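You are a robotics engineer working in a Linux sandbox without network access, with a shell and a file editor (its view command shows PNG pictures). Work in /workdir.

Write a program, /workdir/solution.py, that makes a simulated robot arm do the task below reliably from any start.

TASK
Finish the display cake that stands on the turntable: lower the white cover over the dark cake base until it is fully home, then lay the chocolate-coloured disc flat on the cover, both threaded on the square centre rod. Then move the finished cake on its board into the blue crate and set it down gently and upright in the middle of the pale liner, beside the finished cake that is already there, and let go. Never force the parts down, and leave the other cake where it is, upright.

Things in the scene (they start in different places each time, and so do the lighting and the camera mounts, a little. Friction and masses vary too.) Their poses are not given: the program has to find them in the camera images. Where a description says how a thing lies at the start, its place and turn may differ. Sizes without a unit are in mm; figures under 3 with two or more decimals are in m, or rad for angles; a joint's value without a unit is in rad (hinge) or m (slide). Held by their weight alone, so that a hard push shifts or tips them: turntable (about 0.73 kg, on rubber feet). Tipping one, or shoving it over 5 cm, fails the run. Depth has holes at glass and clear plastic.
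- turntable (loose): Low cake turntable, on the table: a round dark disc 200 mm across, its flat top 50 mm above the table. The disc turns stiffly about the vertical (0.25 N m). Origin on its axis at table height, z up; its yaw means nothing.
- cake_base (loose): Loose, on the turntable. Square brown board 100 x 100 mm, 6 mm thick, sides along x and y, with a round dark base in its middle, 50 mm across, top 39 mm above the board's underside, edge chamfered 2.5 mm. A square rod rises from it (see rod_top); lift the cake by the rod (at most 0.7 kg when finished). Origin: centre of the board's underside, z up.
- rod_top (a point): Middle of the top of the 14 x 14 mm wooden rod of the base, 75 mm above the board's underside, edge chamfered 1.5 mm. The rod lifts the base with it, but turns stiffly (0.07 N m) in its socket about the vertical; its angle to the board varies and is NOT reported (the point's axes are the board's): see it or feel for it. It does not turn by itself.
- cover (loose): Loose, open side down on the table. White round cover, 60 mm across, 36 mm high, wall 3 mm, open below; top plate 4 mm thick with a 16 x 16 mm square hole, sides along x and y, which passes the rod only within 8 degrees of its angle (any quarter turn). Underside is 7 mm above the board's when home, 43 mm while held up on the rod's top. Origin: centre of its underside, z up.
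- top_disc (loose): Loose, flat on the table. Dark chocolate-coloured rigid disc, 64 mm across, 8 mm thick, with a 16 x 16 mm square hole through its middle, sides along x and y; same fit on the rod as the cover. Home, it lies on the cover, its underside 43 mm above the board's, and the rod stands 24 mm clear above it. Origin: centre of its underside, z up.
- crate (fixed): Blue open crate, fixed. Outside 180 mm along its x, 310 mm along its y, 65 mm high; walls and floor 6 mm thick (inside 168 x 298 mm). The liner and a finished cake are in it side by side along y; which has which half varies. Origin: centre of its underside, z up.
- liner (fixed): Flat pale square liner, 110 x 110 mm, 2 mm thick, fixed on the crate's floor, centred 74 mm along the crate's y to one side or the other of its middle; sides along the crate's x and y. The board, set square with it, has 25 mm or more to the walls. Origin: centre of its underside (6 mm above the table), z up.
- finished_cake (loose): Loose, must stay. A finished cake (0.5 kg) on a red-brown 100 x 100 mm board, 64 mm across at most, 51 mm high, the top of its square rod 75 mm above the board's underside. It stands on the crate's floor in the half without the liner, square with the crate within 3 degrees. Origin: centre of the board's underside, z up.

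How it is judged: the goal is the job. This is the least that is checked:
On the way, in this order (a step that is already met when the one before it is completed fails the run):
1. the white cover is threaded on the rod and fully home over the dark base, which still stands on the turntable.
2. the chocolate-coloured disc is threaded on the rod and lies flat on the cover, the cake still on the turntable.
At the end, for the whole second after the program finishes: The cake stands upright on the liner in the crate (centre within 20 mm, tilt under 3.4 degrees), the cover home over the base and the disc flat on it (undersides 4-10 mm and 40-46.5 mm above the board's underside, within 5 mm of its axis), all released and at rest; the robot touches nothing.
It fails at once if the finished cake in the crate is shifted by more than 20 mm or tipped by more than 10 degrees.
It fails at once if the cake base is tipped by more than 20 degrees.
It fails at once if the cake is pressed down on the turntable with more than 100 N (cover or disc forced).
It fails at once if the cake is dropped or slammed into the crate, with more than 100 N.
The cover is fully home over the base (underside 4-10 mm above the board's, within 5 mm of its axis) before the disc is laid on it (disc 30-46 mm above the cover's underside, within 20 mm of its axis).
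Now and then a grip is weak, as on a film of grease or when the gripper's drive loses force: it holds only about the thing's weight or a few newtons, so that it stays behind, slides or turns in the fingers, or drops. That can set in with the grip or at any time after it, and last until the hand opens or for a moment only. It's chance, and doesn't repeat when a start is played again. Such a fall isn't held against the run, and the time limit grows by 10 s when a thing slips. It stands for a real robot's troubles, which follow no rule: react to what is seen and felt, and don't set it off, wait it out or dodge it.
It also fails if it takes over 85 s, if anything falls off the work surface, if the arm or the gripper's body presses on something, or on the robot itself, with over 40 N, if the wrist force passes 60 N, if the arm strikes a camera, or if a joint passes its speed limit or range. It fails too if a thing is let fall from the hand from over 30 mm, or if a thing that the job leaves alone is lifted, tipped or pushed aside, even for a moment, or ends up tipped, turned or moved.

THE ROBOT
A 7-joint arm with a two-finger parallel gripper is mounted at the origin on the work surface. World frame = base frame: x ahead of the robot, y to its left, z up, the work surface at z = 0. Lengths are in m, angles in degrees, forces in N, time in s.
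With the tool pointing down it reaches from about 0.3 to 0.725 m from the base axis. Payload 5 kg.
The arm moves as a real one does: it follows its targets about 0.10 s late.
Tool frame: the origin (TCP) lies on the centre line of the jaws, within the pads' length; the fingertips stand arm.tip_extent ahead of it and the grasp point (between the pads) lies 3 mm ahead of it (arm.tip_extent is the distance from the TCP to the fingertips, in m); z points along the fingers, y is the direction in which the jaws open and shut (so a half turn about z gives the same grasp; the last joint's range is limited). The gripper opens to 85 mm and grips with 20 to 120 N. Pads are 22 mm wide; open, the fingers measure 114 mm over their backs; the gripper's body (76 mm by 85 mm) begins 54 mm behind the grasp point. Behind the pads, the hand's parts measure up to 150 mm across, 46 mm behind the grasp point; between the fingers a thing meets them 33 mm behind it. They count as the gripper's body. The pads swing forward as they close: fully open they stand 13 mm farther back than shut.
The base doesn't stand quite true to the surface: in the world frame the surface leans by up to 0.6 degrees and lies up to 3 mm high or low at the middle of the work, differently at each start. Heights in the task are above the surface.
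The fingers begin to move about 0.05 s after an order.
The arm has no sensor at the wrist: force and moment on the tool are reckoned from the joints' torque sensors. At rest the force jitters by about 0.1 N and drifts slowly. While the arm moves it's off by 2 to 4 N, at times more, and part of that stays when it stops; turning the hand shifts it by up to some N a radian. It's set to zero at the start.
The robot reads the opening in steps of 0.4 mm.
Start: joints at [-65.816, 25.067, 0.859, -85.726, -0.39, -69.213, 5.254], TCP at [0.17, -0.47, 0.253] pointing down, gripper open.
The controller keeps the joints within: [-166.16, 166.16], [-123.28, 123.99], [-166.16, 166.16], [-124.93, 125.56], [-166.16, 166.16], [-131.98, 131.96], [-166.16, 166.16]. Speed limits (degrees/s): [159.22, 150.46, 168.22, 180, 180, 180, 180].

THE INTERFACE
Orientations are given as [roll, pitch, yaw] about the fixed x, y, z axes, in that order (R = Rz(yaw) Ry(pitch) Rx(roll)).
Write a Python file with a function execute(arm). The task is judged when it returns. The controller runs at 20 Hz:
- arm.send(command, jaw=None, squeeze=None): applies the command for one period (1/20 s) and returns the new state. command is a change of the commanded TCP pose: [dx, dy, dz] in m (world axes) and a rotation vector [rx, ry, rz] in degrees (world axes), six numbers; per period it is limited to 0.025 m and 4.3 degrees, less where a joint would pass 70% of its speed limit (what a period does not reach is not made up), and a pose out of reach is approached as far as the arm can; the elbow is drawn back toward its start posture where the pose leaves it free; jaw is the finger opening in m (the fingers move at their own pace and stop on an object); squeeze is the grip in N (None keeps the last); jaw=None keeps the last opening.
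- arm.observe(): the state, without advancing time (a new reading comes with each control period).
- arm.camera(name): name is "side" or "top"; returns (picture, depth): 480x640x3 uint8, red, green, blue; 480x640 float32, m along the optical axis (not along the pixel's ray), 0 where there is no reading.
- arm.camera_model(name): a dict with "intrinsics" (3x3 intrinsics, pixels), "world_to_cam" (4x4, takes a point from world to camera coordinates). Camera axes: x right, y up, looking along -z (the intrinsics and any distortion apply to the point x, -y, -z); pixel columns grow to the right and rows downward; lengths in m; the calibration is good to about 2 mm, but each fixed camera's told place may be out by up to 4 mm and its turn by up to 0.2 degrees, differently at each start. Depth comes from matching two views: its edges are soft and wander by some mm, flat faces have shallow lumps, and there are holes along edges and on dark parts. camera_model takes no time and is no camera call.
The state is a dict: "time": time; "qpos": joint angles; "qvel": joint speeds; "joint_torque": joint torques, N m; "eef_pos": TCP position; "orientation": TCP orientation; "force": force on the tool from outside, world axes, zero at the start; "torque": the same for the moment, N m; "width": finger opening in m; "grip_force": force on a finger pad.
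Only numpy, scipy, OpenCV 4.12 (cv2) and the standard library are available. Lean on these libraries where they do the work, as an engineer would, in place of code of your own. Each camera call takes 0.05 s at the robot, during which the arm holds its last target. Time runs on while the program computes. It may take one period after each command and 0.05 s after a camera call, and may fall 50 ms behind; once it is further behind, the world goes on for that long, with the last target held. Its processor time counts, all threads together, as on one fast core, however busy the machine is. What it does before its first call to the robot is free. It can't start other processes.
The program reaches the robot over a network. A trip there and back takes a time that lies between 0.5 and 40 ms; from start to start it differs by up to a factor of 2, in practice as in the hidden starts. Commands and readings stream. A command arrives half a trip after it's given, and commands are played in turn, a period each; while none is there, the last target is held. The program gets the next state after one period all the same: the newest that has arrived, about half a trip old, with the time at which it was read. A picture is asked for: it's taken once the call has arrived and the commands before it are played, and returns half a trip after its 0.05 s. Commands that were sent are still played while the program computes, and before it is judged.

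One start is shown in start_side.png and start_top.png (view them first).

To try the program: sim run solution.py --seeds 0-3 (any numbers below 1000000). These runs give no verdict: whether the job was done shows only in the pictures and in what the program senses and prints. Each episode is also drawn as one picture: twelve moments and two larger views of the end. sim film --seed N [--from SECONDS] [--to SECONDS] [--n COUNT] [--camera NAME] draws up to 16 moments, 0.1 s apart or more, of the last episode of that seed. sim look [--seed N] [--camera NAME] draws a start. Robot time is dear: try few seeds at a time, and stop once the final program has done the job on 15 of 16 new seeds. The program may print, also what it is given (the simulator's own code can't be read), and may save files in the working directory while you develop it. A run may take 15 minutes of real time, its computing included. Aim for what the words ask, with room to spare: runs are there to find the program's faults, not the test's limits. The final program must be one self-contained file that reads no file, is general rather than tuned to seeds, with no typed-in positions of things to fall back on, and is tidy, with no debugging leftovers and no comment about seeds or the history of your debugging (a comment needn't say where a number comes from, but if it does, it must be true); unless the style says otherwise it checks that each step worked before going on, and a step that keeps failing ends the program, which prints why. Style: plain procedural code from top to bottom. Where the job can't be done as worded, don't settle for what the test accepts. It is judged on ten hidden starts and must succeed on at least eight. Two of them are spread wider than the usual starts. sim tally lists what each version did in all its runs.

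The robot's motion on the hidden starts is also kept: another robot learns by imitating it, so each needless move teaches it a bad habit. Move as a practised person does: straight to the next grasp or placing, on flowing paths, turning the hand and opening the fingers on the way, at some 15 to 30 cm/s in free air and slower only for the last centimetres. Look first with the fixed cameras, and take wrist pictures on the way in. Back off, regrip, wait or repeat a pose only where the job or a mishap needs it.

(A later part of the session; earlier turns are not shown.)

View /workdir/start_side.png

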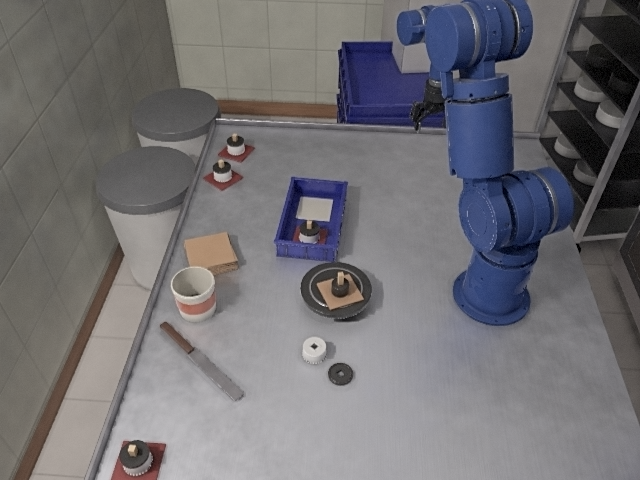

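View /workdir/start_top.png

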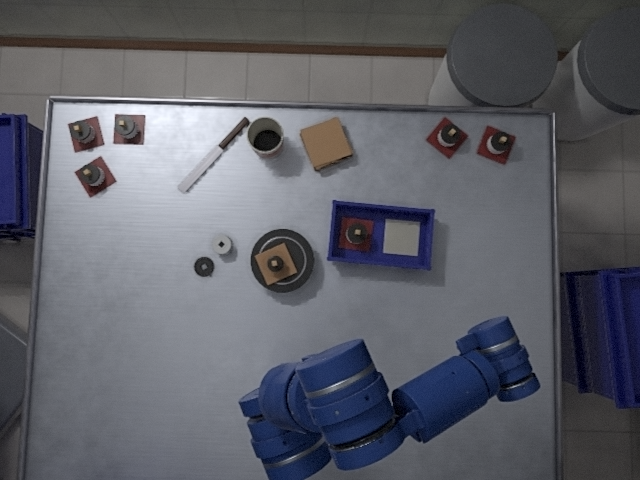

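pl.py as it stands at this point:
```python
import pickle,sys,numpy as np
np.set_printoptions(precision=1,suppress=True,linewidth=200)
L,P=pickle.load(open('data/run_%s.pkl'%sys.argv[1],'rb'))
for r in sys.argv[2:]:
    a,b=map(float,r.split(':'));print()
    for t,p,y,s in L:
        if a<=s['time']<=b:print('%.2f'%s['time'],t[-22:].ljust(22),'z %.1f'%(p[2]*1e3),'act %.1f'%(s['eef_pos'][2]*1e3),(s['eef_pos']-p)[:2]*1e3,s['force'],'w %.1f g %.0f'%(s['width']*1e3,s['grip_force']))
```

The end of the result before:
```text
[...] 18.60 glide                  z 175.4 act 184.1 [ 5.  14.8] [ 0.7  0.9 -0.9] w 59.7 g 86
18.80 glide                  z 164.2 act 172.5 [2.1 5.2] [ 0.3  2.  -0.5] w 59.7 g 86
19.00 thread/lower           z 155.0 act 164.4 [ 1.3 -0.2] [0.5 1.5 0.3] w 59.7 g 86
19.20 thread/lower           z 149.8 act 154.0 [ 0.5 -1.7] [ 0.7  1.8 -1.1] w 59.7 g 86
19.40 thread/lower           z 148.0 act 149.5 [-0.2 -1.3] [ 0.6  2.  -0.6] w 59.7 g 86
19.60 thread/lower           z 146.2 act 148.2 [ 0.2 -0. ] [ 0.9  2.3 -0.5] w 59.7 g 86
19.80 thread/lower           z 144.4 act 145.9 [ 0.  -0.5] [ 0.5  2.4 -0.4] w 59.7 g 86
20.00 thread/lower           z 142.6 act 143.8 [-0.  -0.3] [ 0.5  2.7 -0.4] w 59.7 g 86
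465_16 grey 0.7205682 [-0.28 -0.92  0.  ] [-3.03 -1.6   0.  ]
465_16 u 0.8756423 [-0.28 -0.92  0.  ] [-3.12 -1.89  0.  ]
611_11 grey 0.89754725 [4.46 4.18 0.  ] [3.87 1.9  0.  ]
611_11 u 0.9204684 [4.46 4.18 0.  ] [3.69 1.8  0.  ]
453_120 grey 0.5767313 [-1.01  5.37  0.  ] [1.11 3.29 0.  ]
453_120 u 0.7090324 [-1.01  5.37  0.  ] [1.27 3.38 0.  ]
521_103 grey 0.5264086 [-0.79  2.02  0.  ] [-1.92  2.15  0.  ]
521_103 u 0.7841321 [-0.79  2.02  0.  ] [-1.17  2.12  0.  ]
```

```bash
cd /workdir; cat solution.py wrap.py > dev.py; sim run dev.py --seeds 5-12 | sed "s/array//g; s/'//g; s/np.float32//g; s/(forces.*limit)//" | grep -v "printed\|drawn"
```

```text
seed 5: ran (35.61 s, 1.18 s of it while the program computed)
  peaks : {wrist_N: 22.76, joint_speed: 0.39}
      0.0 survey (475_115, ([1.9, 8.4]))
      5.4 pick_part (along 1.4 below 39.3 yaw 45 turn 46 level 0.0 w 59.0, dFz 4 dFxy 2)
    The cover is not home yet (fell).
     12.8 pick_part (along -0.0 below 40.1 yaw 45 turn 56 level 0.0 w 59.0, dFz 10 dFxy 3)
     14.9 sight_cover (True, ([1.1, 0.8]), along -1.2)
     16.1 lower (touch, z 133.6, zones, ([  138.2, -1000. ,   102.2]), xyerr, ([-1.5, -0.9]))
     16.3 contact_point (0, ([61.5, 30.8]))
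     18.1 lower (touch, z 99.2, zones, ([  138.2, -1000. ,   102.2]), xyerr, ([ 0.2, -0.3]))
     18.2 thread (home, ([0.8, 1.2]), dFz 24 dFxy 3)
     18.3 looks_home (np.True_, 45, 179, 185)
     21.6 lower (touch, z 13.0, zones, ([-1000. ,    19.3]), xyerr, ([ 0.1, -0.3]))
     22.3 pick_part (along 0.1 below 17.8 yaw 70 turn 35 level -0.8 w 62.5, dFz 23 dFxy 6)
     25.3 lower (touch, z 142.5, zones, ([  147.5, -1000. ,   115.5]), xyerr, ([ 0.3, -0.6]))
     25.4 contact_point (-1, ([11.9, 54.4]))
     27.1 lower (touch, z 112.5, zones, ([  147.5, -1000. ,   115.5]), xyerr, ([ 0.2, -0.3]))
     27.2 thread (home, ([0.4, 1.5]), dFz 23 dFxy 4)
     33.5 lower (touch, z 80.5, zones, ([-1000. ,    84.5]), xyerr, ([ 0.1, -0.4]))
     33.5 carry_cake (True, dFz 23 dFxy 5)
    The finished cake stands on the liner.
    q7 [-86.1   5.3] end err [-0.8 -0.1 -6.5] [180.    0.   50.7] 50.7
seed 6: ran (26.05 s, 0.62 s of it while the program computed)
  peaks : {wrist_N: 22.56, joint_speed: 0.32}
      0.0 survey (604_125, ([-3.5,  0.3]))
      4.8 pick_part (along 0.3 below 39.5 yaw -55 turn -22 level 0.0 w 59.3, dFz 12 dFxy 3)
      6.8 sight_cover (True, ([-0.5, -0.1]), along 0.4)
      9.9 lower (touch, z 96.0, zones, ([  136.4, -1000. ,   100.4]), xyerr, ([0. , 0.2]))
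      9.9 thread (home, ([-0.6, -0.2]), dFz 20 dFxy 3)
     10.1 looks_home (np.True_, 34, 85, 94)
     13.0 lower (touch, z 13.1, zones, ([-1000. ,    16.2]), xyerr, ([-0.3, -0.9]))
     13.7 pick_part (along -0.3 below 17.9 yaw -55 turn -20 level 2.4 w 62.5, dFz 25 dFxy 6)
     18.2 lower (touch, z 114.0, zones, ([  149.7, -1000. ,   117.7]), xyerr, ([ 0.1, -0.2]))
     18.3 thread (home, ([-0.7,  0.1]), dFz 17 dFxy 4)
     23.9 lower (touch, z 84.3, zones, ([-1000. ,    88.3]), xyerr, ([ 0.2, -0.4]))
     24.0 carry_cake (True, dFz 18 dFxy 3)
    The finished cake stands on the liner.
    q7 [  5.3 100.5] end err [ 0.3 -0.1 -6.3] [-179.9   -0.   -78. ] -77.9
seed 7: ran (27.92 s, 0.74 s of it while the program computed)
  peaks : {wrist_N: 25.28, joint_speed: 0.31}
      0.0 survey (583_13, ([7.8, 6. ]))
      5.6 pick_part (along 1.0 below 39.7 yaw 45 turn 30 level 0.0 w 59.0, dFz 2 dFxy 2)
      8.1 sight_cover (True, ([ 1.3, -0.4]), along 0.3)
     11.2 lower (touch, z 96.5, zones, ([  137.5, -1000. ,   101.5]), xyerr, ([ 0.2, -0.4]))
     11.2 thread (home, ([ 1. , -0.1]), dFz 22 dFxy 4)
     11.4 looks_home (np.True_, 40, 125, 192)
     14.7 lower (touch, z 15.1, zones, ([-1000. ,    19.1]), xyerr, ([-0.3,  0.5]))
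     15.4 pick_part (along -0.1 below 18.1 yaw 55 turn 16 level 1.5 w 62.5, dFz 25 dFxy 8)
     20.8 lower (none, z 107.1, zones, ([  149.1, -1000. ,   117.1]), xyerr, ([ 0.1, -0.3]))
     20.8 thread (slid, ([ 1. , -0.1]), dFz 3 dFxy 2)
     20.9 looks_home (np.True_, 40, 125, 62)
     25.8 lower (touch, z 84.0, zones, ([-1000. ,    87.5]), xyerr, ([ 0.2, -0.5]))
     25.9 carry_cake (True, dFz 25 dFxy 5)
    The finished cake stands on the liner.
    q7 [-68.2   7.8] end err [-1.  -0.  -6.5] [180.    0.   20.8] 20.8
seed 8: ran (26.48 s, 0.73 s of it while the program computed)
  peaks : {wrist_N: 26.41, joint_speed: 0.37}
      0.0 survey (477_19, ([-6. , -3.4]))
      5.4 pick_part (along -0.6 below 40.1 yaw -100 turn 25 level 0.0 w 59.0, dFz 16 dFxy 3)
      7.7 sight_cover (True, ([-3.3, -0.9]), along -2.0)
     10.7 lower (touch, z 97.3, zones, ([  137.3, -1000. ,   101.3]), xyerr, ([ 0.1, -0.4]))
     10.7 thread (home, ([-3.4, -0.4]), dFz 30 dFxy 4)
     10.9 looks_home (np.True_, 34, 68, 90)
     14.1 lower (touch, z 9.3, zones, ([-1000. ,    14.6]), xyerr, ([-0.4, -0.8]))
     14.8 pick_part (along -0.1 below 17.9 yaw -55 turn -19 level 0.2 w 62.5, dFz 24 dFxy 5)
     19.4 lower (touch, z 111.8, zones, ([  147.8, -1000. ,   115.8]), xyerr, ([ 0.1, -0.4]))
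     19.5 thread (home, ([-3.5,  0. ]), dFz 27 dFxy 3)
     24.4 lower (touch, z 83.8, zones, ([-1000. ,    87.9]), xyerr, ([ 0.2, -0.3]))
     24.4 carry_cake (True, dFz 32 dFxy 4)
    The finished cake stands on the liner.
    q7 [  5.3 139. ] end err [-0.2  0.1 -6.9] [-179.9   -0.   -38.7] -38.7
seed 9: ran (27.23 s, 0.56 s of it while the program computed)
  peaks : {wrist_N: 22.69, joint_speed: 0.22}
      0.0 survey (565_72, ([-4.4, -5.4]))
      5.3 pick_part (along -0.8 below 40.3 yaw -85 turn 3 level 0.0 w 59.0, dFz 14 dFxy 2)
      7.2 sight_cover (True, ([0.6, 0.1]), along -1.1)
     10.3 lower (touch, z 96.9, zones, ([  136.9, -1000. ,   100.9]), xyerr, ([ 0.1, -0.3]))
     10.3 thread (home, ([0.5, 0.4]), dFz 26 dFxy 5)
     10.5 looks_home (np.True_, 57, 173, 179)
     13.8 lower (touch, z 8.6, zones, ([-1000. ,    14.4]), xyerr, ([-0.3, -0.9]))
     14.5 pick_part (along -0.3 below 17.8 yaw -75 turn -8 level -0.3 w 62.5, dFz 24 dFxy 3)
     17.7 lower (touch, z 141.1, zones, ([  146.5, -1000. ,   114.5]), xyerr, ([ 0.1, -0.9]))
     17.8 contact_point (4, ([ 32.5, -23.6]))
     19.6 lower (touch, z 110.5, zones, ([  146.5, -1000. ,   114.5]), xyerr, ([-0. , -0.2]))
     19.7 thread (home, ([0.4, 0.6]), dFz 23 dFxy 5)
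     25.1 lower (touch, z 85.5, zones, ([-1000. ,    89.5]), xyerr, ([ 0.1, -0.3]))
     25.2 carry_cake (True, dFz 21 dFxy 6)
    The finished cake stands on the liner.
    q7 [  5.3 120.1] end err [-0.2  0.  -6.4] [-180.     0.  -120.3] -120.4
seed 10: ran (27.14 s, 0.76 s of it while the program computed)
  peaks : {wrist_N: 26.51, joint_speed: 0.27}
      0.0 survey (664_143, ([-3.9,  5.1]))
      5.5 pick_part (along -0.7 below 39.9 yaw -60 turn -29 level 0.0 w 59.0, dFz 13 dFxy 2)
      7.5 sight_cover (True, ([-2.1, -0. ]), along 0.3)
     10.5 lower (touch, z 97.3, zones, ([  137.1, -1000. ,   101.1]), xyerr, ([ 0.1, -0.8]))
     10.6 thread (home, ([-2.2,  0.8]), dFz 15 dFxy 5)
     10.7 looks_home (np.True_, 75, 167, 182)
     13.8 lower (touch, z 14.1, zones, ([-1000. ,    18.1]), xyerr, ([ 0.1, -0.3]))
     14.5 pick_part (along -1.0 below 17.3 yaw -100 turn 21 level 1.5 w 62.5, dFz 31 dFxy 2)
     17.6 lower (touch, z 143.7, zones, ([  148.6, -1000. ,   116.6]), xyerr, ([ 0.8, -2.3]))
     17.8 contact_point (2, ([ 14.3, -28.5]))
     19.6 lower (touch, z 112.6, zones, ([  148.6, -1000. ,   116.6]), xyerr, ([ 0.1, -0.3]))
     19.7 thread (home, ([-2.4,  1.2]), dFz 17 dFxy 5)
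     25.0 lower (touch, z 84.5, zones, ([-1000. ,    87.1]), xyerr, ([0.3, 0.1]))
     25.1 carry_cake (True, dFz 18 dFxy 4)
    The finished cake stands on the liner.
    q7 [  5.3 141.7] end err [-0.1 -1.4 -6.1] [-180.    -0.1  -88.4] -88.2
seed 11: ran (26.92 s, 0.56 s of it while the program computed)
  peaks : {wrist_N: 23.86, joint_speed: 0.32}
      0.0 survey (522_3, ([ 2.7, -4.3]))
      4.8 pick_part (along -0.2 below 39.9 yaw -55 turn -52 level 0.0 w 59.0, dFz 14 dFxy 4)
      7.0 sight_cover (True, ([-1. ,  0.2]), along 0.6)
     10.0 lower (touch, z 97.7, zones, ([  137.2, -1000. ,   101.2]), xyerr, ([ 0.2, -0.4]))
     10.1 thread (home, ([-1.2,  0.6]), dFz 25 dFxy 5)
     10.2 looks_home (np.True_, 23, 56, 93)
     13.7 lower (touch, z 7.1, zones, ([-1000. ,    15.2]), xyerr, ([-0.2,  0.3]))
     14.4 pick_part (along -0.4 below 17.9 yaw -110 turn 11 level -2.7 w 62.5, dFz 18 dFxy 9)
     19.0 lower (touch, z 109.4, zones, ([  145., -1000.,   113.]), xyerr, ([-0. , -0.4]))
     19.0 thread (home, ([-1.2,  1. ]), dFz 28 dFxy 5)
     24.8 lower (touch, z 81.9, zones, ([-1000. ,    85.9]), xyerr, ([ 0.1, -0.4]))
     24.9 carry_cake (True, dFz 30 dFxy 5)
    The finished cake stands on the liner.
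    q7 [  5.3 143.8] end err [-1.  -1.  -6.2] [179.9  -0.1 -55.7] -55.6
seed 12: ran (27.24 s, 0.67 s of it while the program computed)
  peaks : {wrist_N: 34.85, joint_speed: 0.28}
      0.0 survey (598_157, ([ 9.5, -5.2]))
      5.9 pick_part (along -0.9 below 39.9 yaw -55 turn -20 level 0.0 w 59.0, dFz 11 dFxy 2)
      8.1 sight_cover (True, ([1.3, 0.2]), along -1.2)
     11.1 lower (touch, z 97.3, zones, ([  137.2, -1000. ,   101.2]), xyerr, ([0.1, 0.2]))
     11.2 thread (home, ([ 1.2, -0. ]), dFz 19 dFxy 5)
     11.3 looks_home (np.True_, 15, 73, 138)
     14.3 lower (touch, z 10.2, zones, ([-1000. ,    14.7]), xyerr, ([-0.3, -0.6]))
     15.0 pick_part (along -0.3 below 17.5 yaw -25 turn -17 level 0.9 w 62.5, dFz 40 dFxy 14)
     19.3 lower (touch, z 112.1, zones, ([  148.1, -1000. ,   116.1]), xyerr, ([ 0.2, -0.3]))
     19.3 thread (home, ([1. , 0.3]), dFz 18 dFxy 3)
     25.1 lower (touch, z 86.6, zones, ([-1000. ,    90.1]), xyerr, ([-0.2, -0.7]))
     25.2 carry_cake (True, dFz 23 dFxy 4)
    The finished cake stands on the liner.
    q7 [  5.3 103.3] end err [-0.2 -0.7 -5.7] [179.7  -0.2 -45.4] -45.3
8 run
```

```bash
cd /workdir; python3 pl.py 664_143 16.3:18.2; python3 pl.py 598_157 14.1:15.1;  python3 pl.py 475_115 5.2:7.2 15.0:16.3; sim film --seed 5 --from 5 --to 13 --n 12
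```

```text

16.33 glide                  z 170.4 act 183.8 [-8.  10.4] [ 0.8  0.2 -1.4] w 59.7 g 86
16.38 glide                  z 168.1 act 182.1 [-6.7  9.1] [ 0.2  0.1 -0.9] w 59.7 g 86
16.43 glide                  z 165.6 act 179.7 [-5.2  7.5] [ 0.6  0.4 -0.6] w 59.7 g 86
16.48 glide                  z 162.9 act 176.3 [-3.7  5.9] [ 0.5  0.9 -0.4] w 59.7 g 86
16.53 glide                  z 160.2 act 172.1 [-2.4  4.2] [-0.1  0.6 -0.7] w 59.7 g 86
16.58 glide                  z 157.9 act 167.5 [-1.9  2.1] [ 0.2 -0.  -1.1] w 59.7 g 86
16.63 thread/lower           z 155.9 act 163.1 [-2.4  0.3] [-0.1 -0.1 -1.4] w 59.7 g 86
16.68 thread/lower           z 153.9 act 160.1 [-2.4 -0.6] [-1.2 -0.7 -1.1] w 59.7 g 86
16.73 thread/lower           z 151.9 act 158.2 [-0.8 -0. ] [-0.9  0.2 -0.5] w 59.7 g 86
16.78 thread/lower           z 150.4 act 156.8 [0.6 0.6] [-0.6  0.2  0.1] w 59.7 g 86
16.83 thread/lower           z 149.4 act 155.3 [1. 1.] [-0.6 -0.2  0.3] w 59.7 g 86
16.88 thread/lower           z 148.7 act 153.6 [0.7 1.2] [-0.7  0.1  0.5] w 59.7 g 86
16.93 thread/lower           z 148.2 act 151.9 [0.2 1.4] [-0.6  0.2  0.4] w 59.7 g 86
16.98 thread/lower           z 147.8 act 150.7 [-0.   1.5] [-0.7 -0.2  0.5] w 59.7 g 86
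17.03 thread/lower           z 147.3 act 149.8 [0.  1.6] [-0.8  0.   0.3] w 59.7 g 86
17.08 thread/lower           z 146.9 act 149.1 [0.1 1.8] [-1.  -0.1  0.3] w 59.7 g 86
17.13 thread/lower           z 146.4 act 148.5 [0.2 1.6] [-1.  -0.1  0.3] w 59.7 g 86
17.18 thread/lower           z 146.0 act 147.9 [0.3 1. ] [-1.2 -0.1  0.2] w 59.7 g 86
17.23 thread/lower           z 145.5 act 147.4 [0.4 0.2] [-1.2  0.1  0.2] w 59.7 g 86
17.28 thread/lower           z 145.1 act 146.9 [ 0.4 -0.7] [-1.3 -0.1  0.2] w 59.7 g 86
17.33 thread/lower           z 144.6 act 146.5 [ 0.5 -1.3] [-1.1 -0.  -0.1] w 59.7 g 86
17.38 thread/lower           z 144.2 act 146.0 [ 0.6 -1.7] [-1.1 -0.1 -0.1] w 59.7 g 86
17.43 thread/lower           z 143.7 act 145.5 [ 0.6 -1.8] [-0.9 -0.2 -0.3] w 59.7 g 86
17.48 thread/lower           z 143.3 act 145.0 [ 0.6 -1.9] [-1.  -0.2 -0.6] w 59.7 g 86
17.53 thread/lower           z 142.8 act 144.5 [ 0.7 -2. ] [-1.2 -0.  -0.5] w 59.7 g 86
17.58 thread/lower           z 142.4 act 144.0 [ 0.7 -2.2] [-1.3  0.8  0.7] w 59.7 g 86
17.63 thread/lower           z 141.9 act 143.7 [ 0.8 -2.3] [-1.9  1.6  4. ] w 59.7 g 87
17.68 thread/ease            z 144.7 act 143.4 [ 0.7 -2.2] [-2.2  1.7  5.1] w 59.7 g 87
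17.73 thread/dwell           z 144.7 act 143.3 [ 0.6 -1.9] [-2.   0.6  3.2] w 59.7 g 87
17.78 thread/dwell           z 144.7 act 143.3 [ 0.5 -1.6] [-2.1 -0.1  1.5] w 59.7 g 86
17.83 thread/lower           z 144.2 act 143.3 [ 0.4 -1.2] [-1.8 -0.3  0.5] w 59.7 g 86
17.88 thread/lower           z 143.8 act 143.2 [ 0.3 -0.8] [-1.8 -0.5 -0. ] w 59.7 g 86
17.93 thread/lower           z 143.3 act 143.2 [ 0.2 -0.6] [-1.7 -0.6 -0.1] w 59.7 g 86
17.98 thread/lower           z 142.9 act 143.2 [ 0.1 -0.5] [-1.5 -0.6 -0.2] w 59.7 g 86
18.03 thread/lower           z 142.4 act 143.2 [ 0.1 -0.4] [-1.4 -0.5 -0.3] w 59.7 g 86
18.08 thread/lower           z 142.0 act 143.2 [ 0.  -0.5] [-1.3 -0.4 -0.5] w 59.7 g 86
18.13 thread/lower           z 141.5 act 143.2 [-0.  -0.5] [-1.3 -0.3 -0.7] w 59.7 g 86
18.18 thread/lower           z 141.1 act 143.2 [-0.1 -0.5] [-1.3 -0.4 -0.7] w 59.7 g 86

14.13 pick_part/lower        z 10.5 act 12.0 [-0.5 -0.7] [-1.3  0.   1.5] w 80.2 g 0
14.18 pick_part/lower        z 10.0 act 11.5 [-0.4 -0.6] [-1.6 -0.1  1.5] w 80.2 g 0
14.23 pick_part/lower        z 9.6 act 11.0 [-0.4 -0.6] [-1.5  0.   1.3] w 80.2 g 0
14.28 pick_part/lower        z 9.1 act 10.5 [-0.4 -0.5] [-1.5 -0.   1.4] w 80.2 g 0
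14.33 pick_part/lower        z 8.7 act 10.2 [-0.3 -0.6] [-7.8  1.3 30.1] w 80.2 g 14
14.38 pick_part              z 19.0 act 10.1 [-0.2 -0.5] [-16.   -1.3  40.2] w 80.2 g 20
14.43 pick_part              z 19.0 act 10.4 [-0.3 -0.5] [-2.8 -1.5  2.4] w 80.2 g 1
14.48 pick_part              z 17.0 act 11.6 [-0.3 -0.3] [-1.7 -0.6  1.2] w 80.2 g 0
14.53 pick_part              z 17.0 act 12.9 [-0.1 -0.1] [-1.7 -0.3  1.1] w 80.2 g 0
14.58 pick_part              z 17.0 act 13.7 [-0.  0.] [-1.8  0.   0.6] w 80.2 g 0
14.63 pick_part              z 17.0 act 14.2 [-0.1 -0. ] [-1.7  0.   0.8] w 80.2 g 0
14.68 pick_part              z 17.0 act 14.5 [-0.3 -0.2] [-1.6  0.1  0.4] w 80.2 g 0
14.73 pick_part              z 17.0 act 14.9 [-0.4 -0.4] [-1.4 -0.2  0.5] w 80.2 g 0
14.78 pick_part/dwell        z 17.0 act 15.4 [-0.3 -0.5] [-1.3 -0.2  0.5] w 80.2 g 0
14.83 pick_part/dwell        z 17.0 act 16.0 [-0.2 -0.4] [-1.1 -0.2  0.6] w 75.5 g 0
14.88 pick_part/dwell        z 17.0 act 16.4 [-0.1 -0.4] [-2.5 -2.1  1.9] w 68.8 g 0
14.93 pick_part/dwell        z 17.0 act 16.9 [ 0.2 -0.3] [-1.4  0.1 11.2] w 62.9 g 19
14.98 pick_part/dwell        z 17.0 act 17.2 [ 0.3 -0.2] [-0.9 -0.1 -0.3] w 62.5 g 22
15.03 glide                  z 17.9 act 17.3 [ 0.3 -0.1] [-1.1 -0.4 -0.6] w 62.5 g 22
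15.08 glide                  z 19.9 act 17.5 [ 0.2 -0.1] [-0.9 -0.6 -0.8] w 62.5 g 22

5.24 pick_part/dwell        z 40.6 act 40.3 [-2.6 -1. ] [-0.1 -2.8  1.2] w 66.8 g 0
5.29 pick_part/dwell        z 40.6 act 40.6 [-2. -1.] [-0.4 -1.9  4.3] w 59.7 g 3
5.34 pick_part/dwell        z 40.6 act 41.1 [-1.2 -0.8] [ 0.4 -2.9 -0.8] w 59.0 g 22
5.39 pick_part/dwell        z 40.6 act 41.4 [-0.7 -0.6] [ 0.6 -2.8 -0.6] w 59.0 g 22
5.44 glide                  z 41.5 act 41.5 [-0.4 -0.6] [ 0.6 -2.9 -0.7] w 59.0 g 22
5.49 glide                  z 43.5 act 41.5 [-0.4 -0.5] [ 0.6 -3.2 -1. ] w 59.0 g 22
5.54 glide                  z 47.1 act 41.8 [-0.2 -0.3] [ 0.8 -3.3 -0.6] w 59.0 g 22
5.59 glide                  z 52.3 act 42.4 [0.2 0.2] [ 0.9 -3.7 -1.1] w 59.0 g 22
5.64 glide                  z 58.8 act 43.3 [0.  0.6] [ 1.3 -3.3 -1.8] w 59.3 g 14
5.69 glide                  z 66.8 act 46.1 [-1.7 -0.1] [ 1.1 -3.8 -1.8] w 59.3 g 7
5.74 glide                  z 76.3 act 51.7 [-2.5 -0.5] [ 1.  -3.6 -1.1] w 59.3 g 4
5.79 glide                  z 87.3 act 60.2 [-2.1 -0.3] [-0.3 -4.3 -1. ] w 53.8 g 0
5.84 glide                  z 99.6 act 70.9 [-0.9  0.3] [-0.1 -4.1  0.3] w 46.0 g 0
5.89 glide                  z 110.5 act 82.8 [0.3 0.7] [ 0.4 -3.1 -0.1] w 40.5 g 0
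5.94 glide                  z 119.1 act 95.2 [1.3 1.2] [-0.1 -2.6 -0.2] w 40.1 g 0
5.99 glide                  z 125.0 act 107.1 [2.1 1.5] [ 0.8 -2.9  1.4] w 40.1 g 0
6.04 glide                  z 127.9 act 117.2 [2.6 1.8] [ 1.3 -2.8  0.6] w 40.1 g 0
6.09 glide                  z 127.9 act 124.7 [2.5 1.8] [ 1.  -3.6  0.9] w 40.1 g 0
6.14 dwell                  z 127.9 act 128.9 [2.2 2. ] [ 0.4 -3.3  0.9] w 40.1 g 0
6.19 dwell                  z 127.9 act 130.1 [1.9 1.6] [ 0.3 -3.7  0.5] w 40.1 g 0
6.24 dwell                  z 127.9 act 130.2 [1.4 0.8] [ 0.5 -3.5 -0.1] w 40.1 g 0
6.29 dwell                  z 127.9 act 130.4 [ 1.1 -0.2] [ 0.3 -3.7 -0.5] w 40.1 g 0
6.34 dwell                  z 127.9 act 130.7 [ 1.1 -0.9] [ 0.3 -3.6 -0.3] w 40.1 g 0
6.39 dwell                  z 127.9 act 131.0 [ 1.3 -1.1] [ 0.3 -3.5 -0.1] w 40.1 g 0
6.44 dwell                  z 127.9 act 131.0 [ 1.3 -1. ] [ 0.5 -3.2 -0.1] w 40.1 g 0
6.49 dwell                  z 127.9 act 130.5 [ 1.  -0.6] [ 0.8 -3.2 -0.1] w 40.1 g 0
6.54 release/dwell          z 127.9 act 129.9 [ 0.7 -0.3] [ 0.8 -3.3 -0. ] w 40.1 g 0
6.59 release/dwell          z 127.9 act 129.3 [ 0.4 -0.1] [ 0.6 -3.5  0.1] w 44.8 g 0
6.64 release/dwell          z 127.9 act 128.8 [ 0.1 -0.1] [ 0.7 -3.7 -0.1] w 51.9 g 0
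6.69 glide                  z 129.0 act 128.5 [ 0.  -0.1] [ 1.  -3.8 -0. ] w 59.3 g 0
6.74 glide                  z 130.9 act 128.6 [-0.1 -0.3] [ 0.9 -4.  -0.1] w 66.4 g 0
6.79 glide                  z 134.6 act 129.1 [-0.4 -0.5] [ 1.2 -4.  -0.2] w 73.5 g 0
6.84 glide                  z 139.8 act 130.0 [-0.9 -0.8] [ 1.1 -4.1 -0.5] w 80.2 g 0
6.89 glide                  z 146.4 act 131.3 [-1.7 -1.1] [ 0.5 -3.8 -1. ] w 84.9 g 0
6.94 glide                  z 154.6 act 134.3 [-2.4 -1.3] [ 0.6 -3.2 -1.9] w 84.9 g 0
6.99 glide                  z 164.2 act 140.0 [-2.7 -1.3] [ 0.  -2.9 -2.3] w 84.9 g 0
7.04 glide                  z 175.3 act 148.3 [-2.5 -1.2] [-0.  -3.6 -1.7] w 84.9 g 0
7.09 glide                  z 186.8 act 158.5 [-2.2  1.1] [-0.4 -4.3 -0.8] w 84.9 g 0
7.14 glide                  z 197.4 act 169.9 [-2.1  6.1] [ 0.3 -4.3 -1. ] w 84.9 g 0
7.19 glide                  z 207.3 act 181.7 [-2.1 13.9] [-0.3 -3.2  0. ] w 84.9 g 0

15.03 thread/lower           z 156.0 act 157.9 [ 0.5 -0.9] [ 0.2 -4.2  0.8] w 58.2 g 51
15.08 thread/lower           z 154.0 act 158.0 [ 1.1 -0.5] [ 0.6 -4.   0.6] w 58.2 g 51
15.13 thread/lower           z 152.0 act 157.6 [1.7 0.1] [ 0.3 -4.3  0.8] w 58.2 g 51
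15.18 thread/lower           z 150.0 act 156.4 [1.6 0.3] [ 0.  -3.7  0.5] w 58.2 g 51
15.23 thread/lower           z 148.0 act 154.4 [1.1 0.1] [-0.5 -3.9  0.6] w 58.2 g 51
15.28 thread/lower           z 146.0 act 151.9 [ 0.7 -0.2] [-0.  -3.7  0. ] w 58.2 g 51
15.33 thread/lower           z 144.0 act 149.3 [ 0.3 -0.4] [ 0.7 -3.8 -0.7] w 58.2 g 51
15.38 thread/lower           z 142.0 act 146.8 [ 0.2 -0.5] [ 0.9 -3.8 -1.1] w 58.2 g 51
15.43 thread/lower           z 140.4 act 144.5 [ 0.1 -0.5] [ 1.2 -3.6 -1. ] w 58.2 g 51
15.48 thread/lower           z 139.3 act 142.4 [-0.  -0.5] [ 0.8 -3.6 -0.9] w 58.2 g 51
15.53 thread/lower           z 138.5 act 140.6 [-0.2 -0.4] [ 0.9 -3.9 -1. ] w 58.2 g 51
15.58 thread/lower           z 138.0 act 139.4 [-0.3 -0.4] [ 1.2 -3.8 -1.2] w 58.2 g 51
15.63 thread/lower           z 137.5 act 138.6 [-0.3 -0.4] [ 1.  -3.8 -1.2] w 58.2 g 51
15.68 thread/lower           z 137.1 act 138.1 [-0.4 -0.5] [ 1.1 -4.  -0.9] w 58.2 g 51
15.73 thread/lower           z 136.6 act 137.7 [-0.4 -0.5] [ 1.1 -4.  -1. ] w 58.2 g 51
15.78 thread/lower           z 136.2 act 137.4 [-0.5 -0.6] [ 1.1 -3.8 -0.8] w 58.2 g 51
15.83 thread/lower           z 135.7 act 137.0 [-0.7 -0.6] [ 1.1 -3.7 -0.8] w 58.2 g 51
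15.88 thread/lower           z 135.3 act 136.5 [-0.8 -0.7] [ 0.9 -3.5 -0.6] w 58.2 g 51
15.93 thread/lower           z 134.8 act 136.0 [-1.  -0.7] [ 0.6 -3.6 -0.7] w 58.2 g 51
15.98 thread/lower           z 134.4 act 135.4 [-1.2 -0.8] [ 0.8 -3.8 -0.6] w 58.2 g 51
16.03 thread/lower           z 133.9 act 134.7 [-1.4 -0.8] [ 0.8 -3.6 -0.8] w 58.2 g 51
16.08 thread/lower           z 133.5 act 134.1 [-1.5 -0.9] [ 1.5 -3.1  1. ] w 58.2 g 52
16.13 thread/lower           z 133.0 act 133.6 [-1.5 -0.9] [ 2.5 -2.9  4. ] w 58.2 g 52
16.18 thread/ease            z 134.6 act 133.1 [-1.6 -0.9] [ 2.3 -3.4  1.3] w 58.2 g 52
16.23 thread/dwell           z 134.6 act 133.0 [-1.7 -0.8] [ 1.2 -3.9 -1.5] w 58.2 g 51
16.28 thread/dwell           z 134.6 act 133.5 [-1.1 -0.7] [ 1.  -3.7 -1. ] w 58.2 g 51
picture: /workdir/pics/part_0_5.png
```

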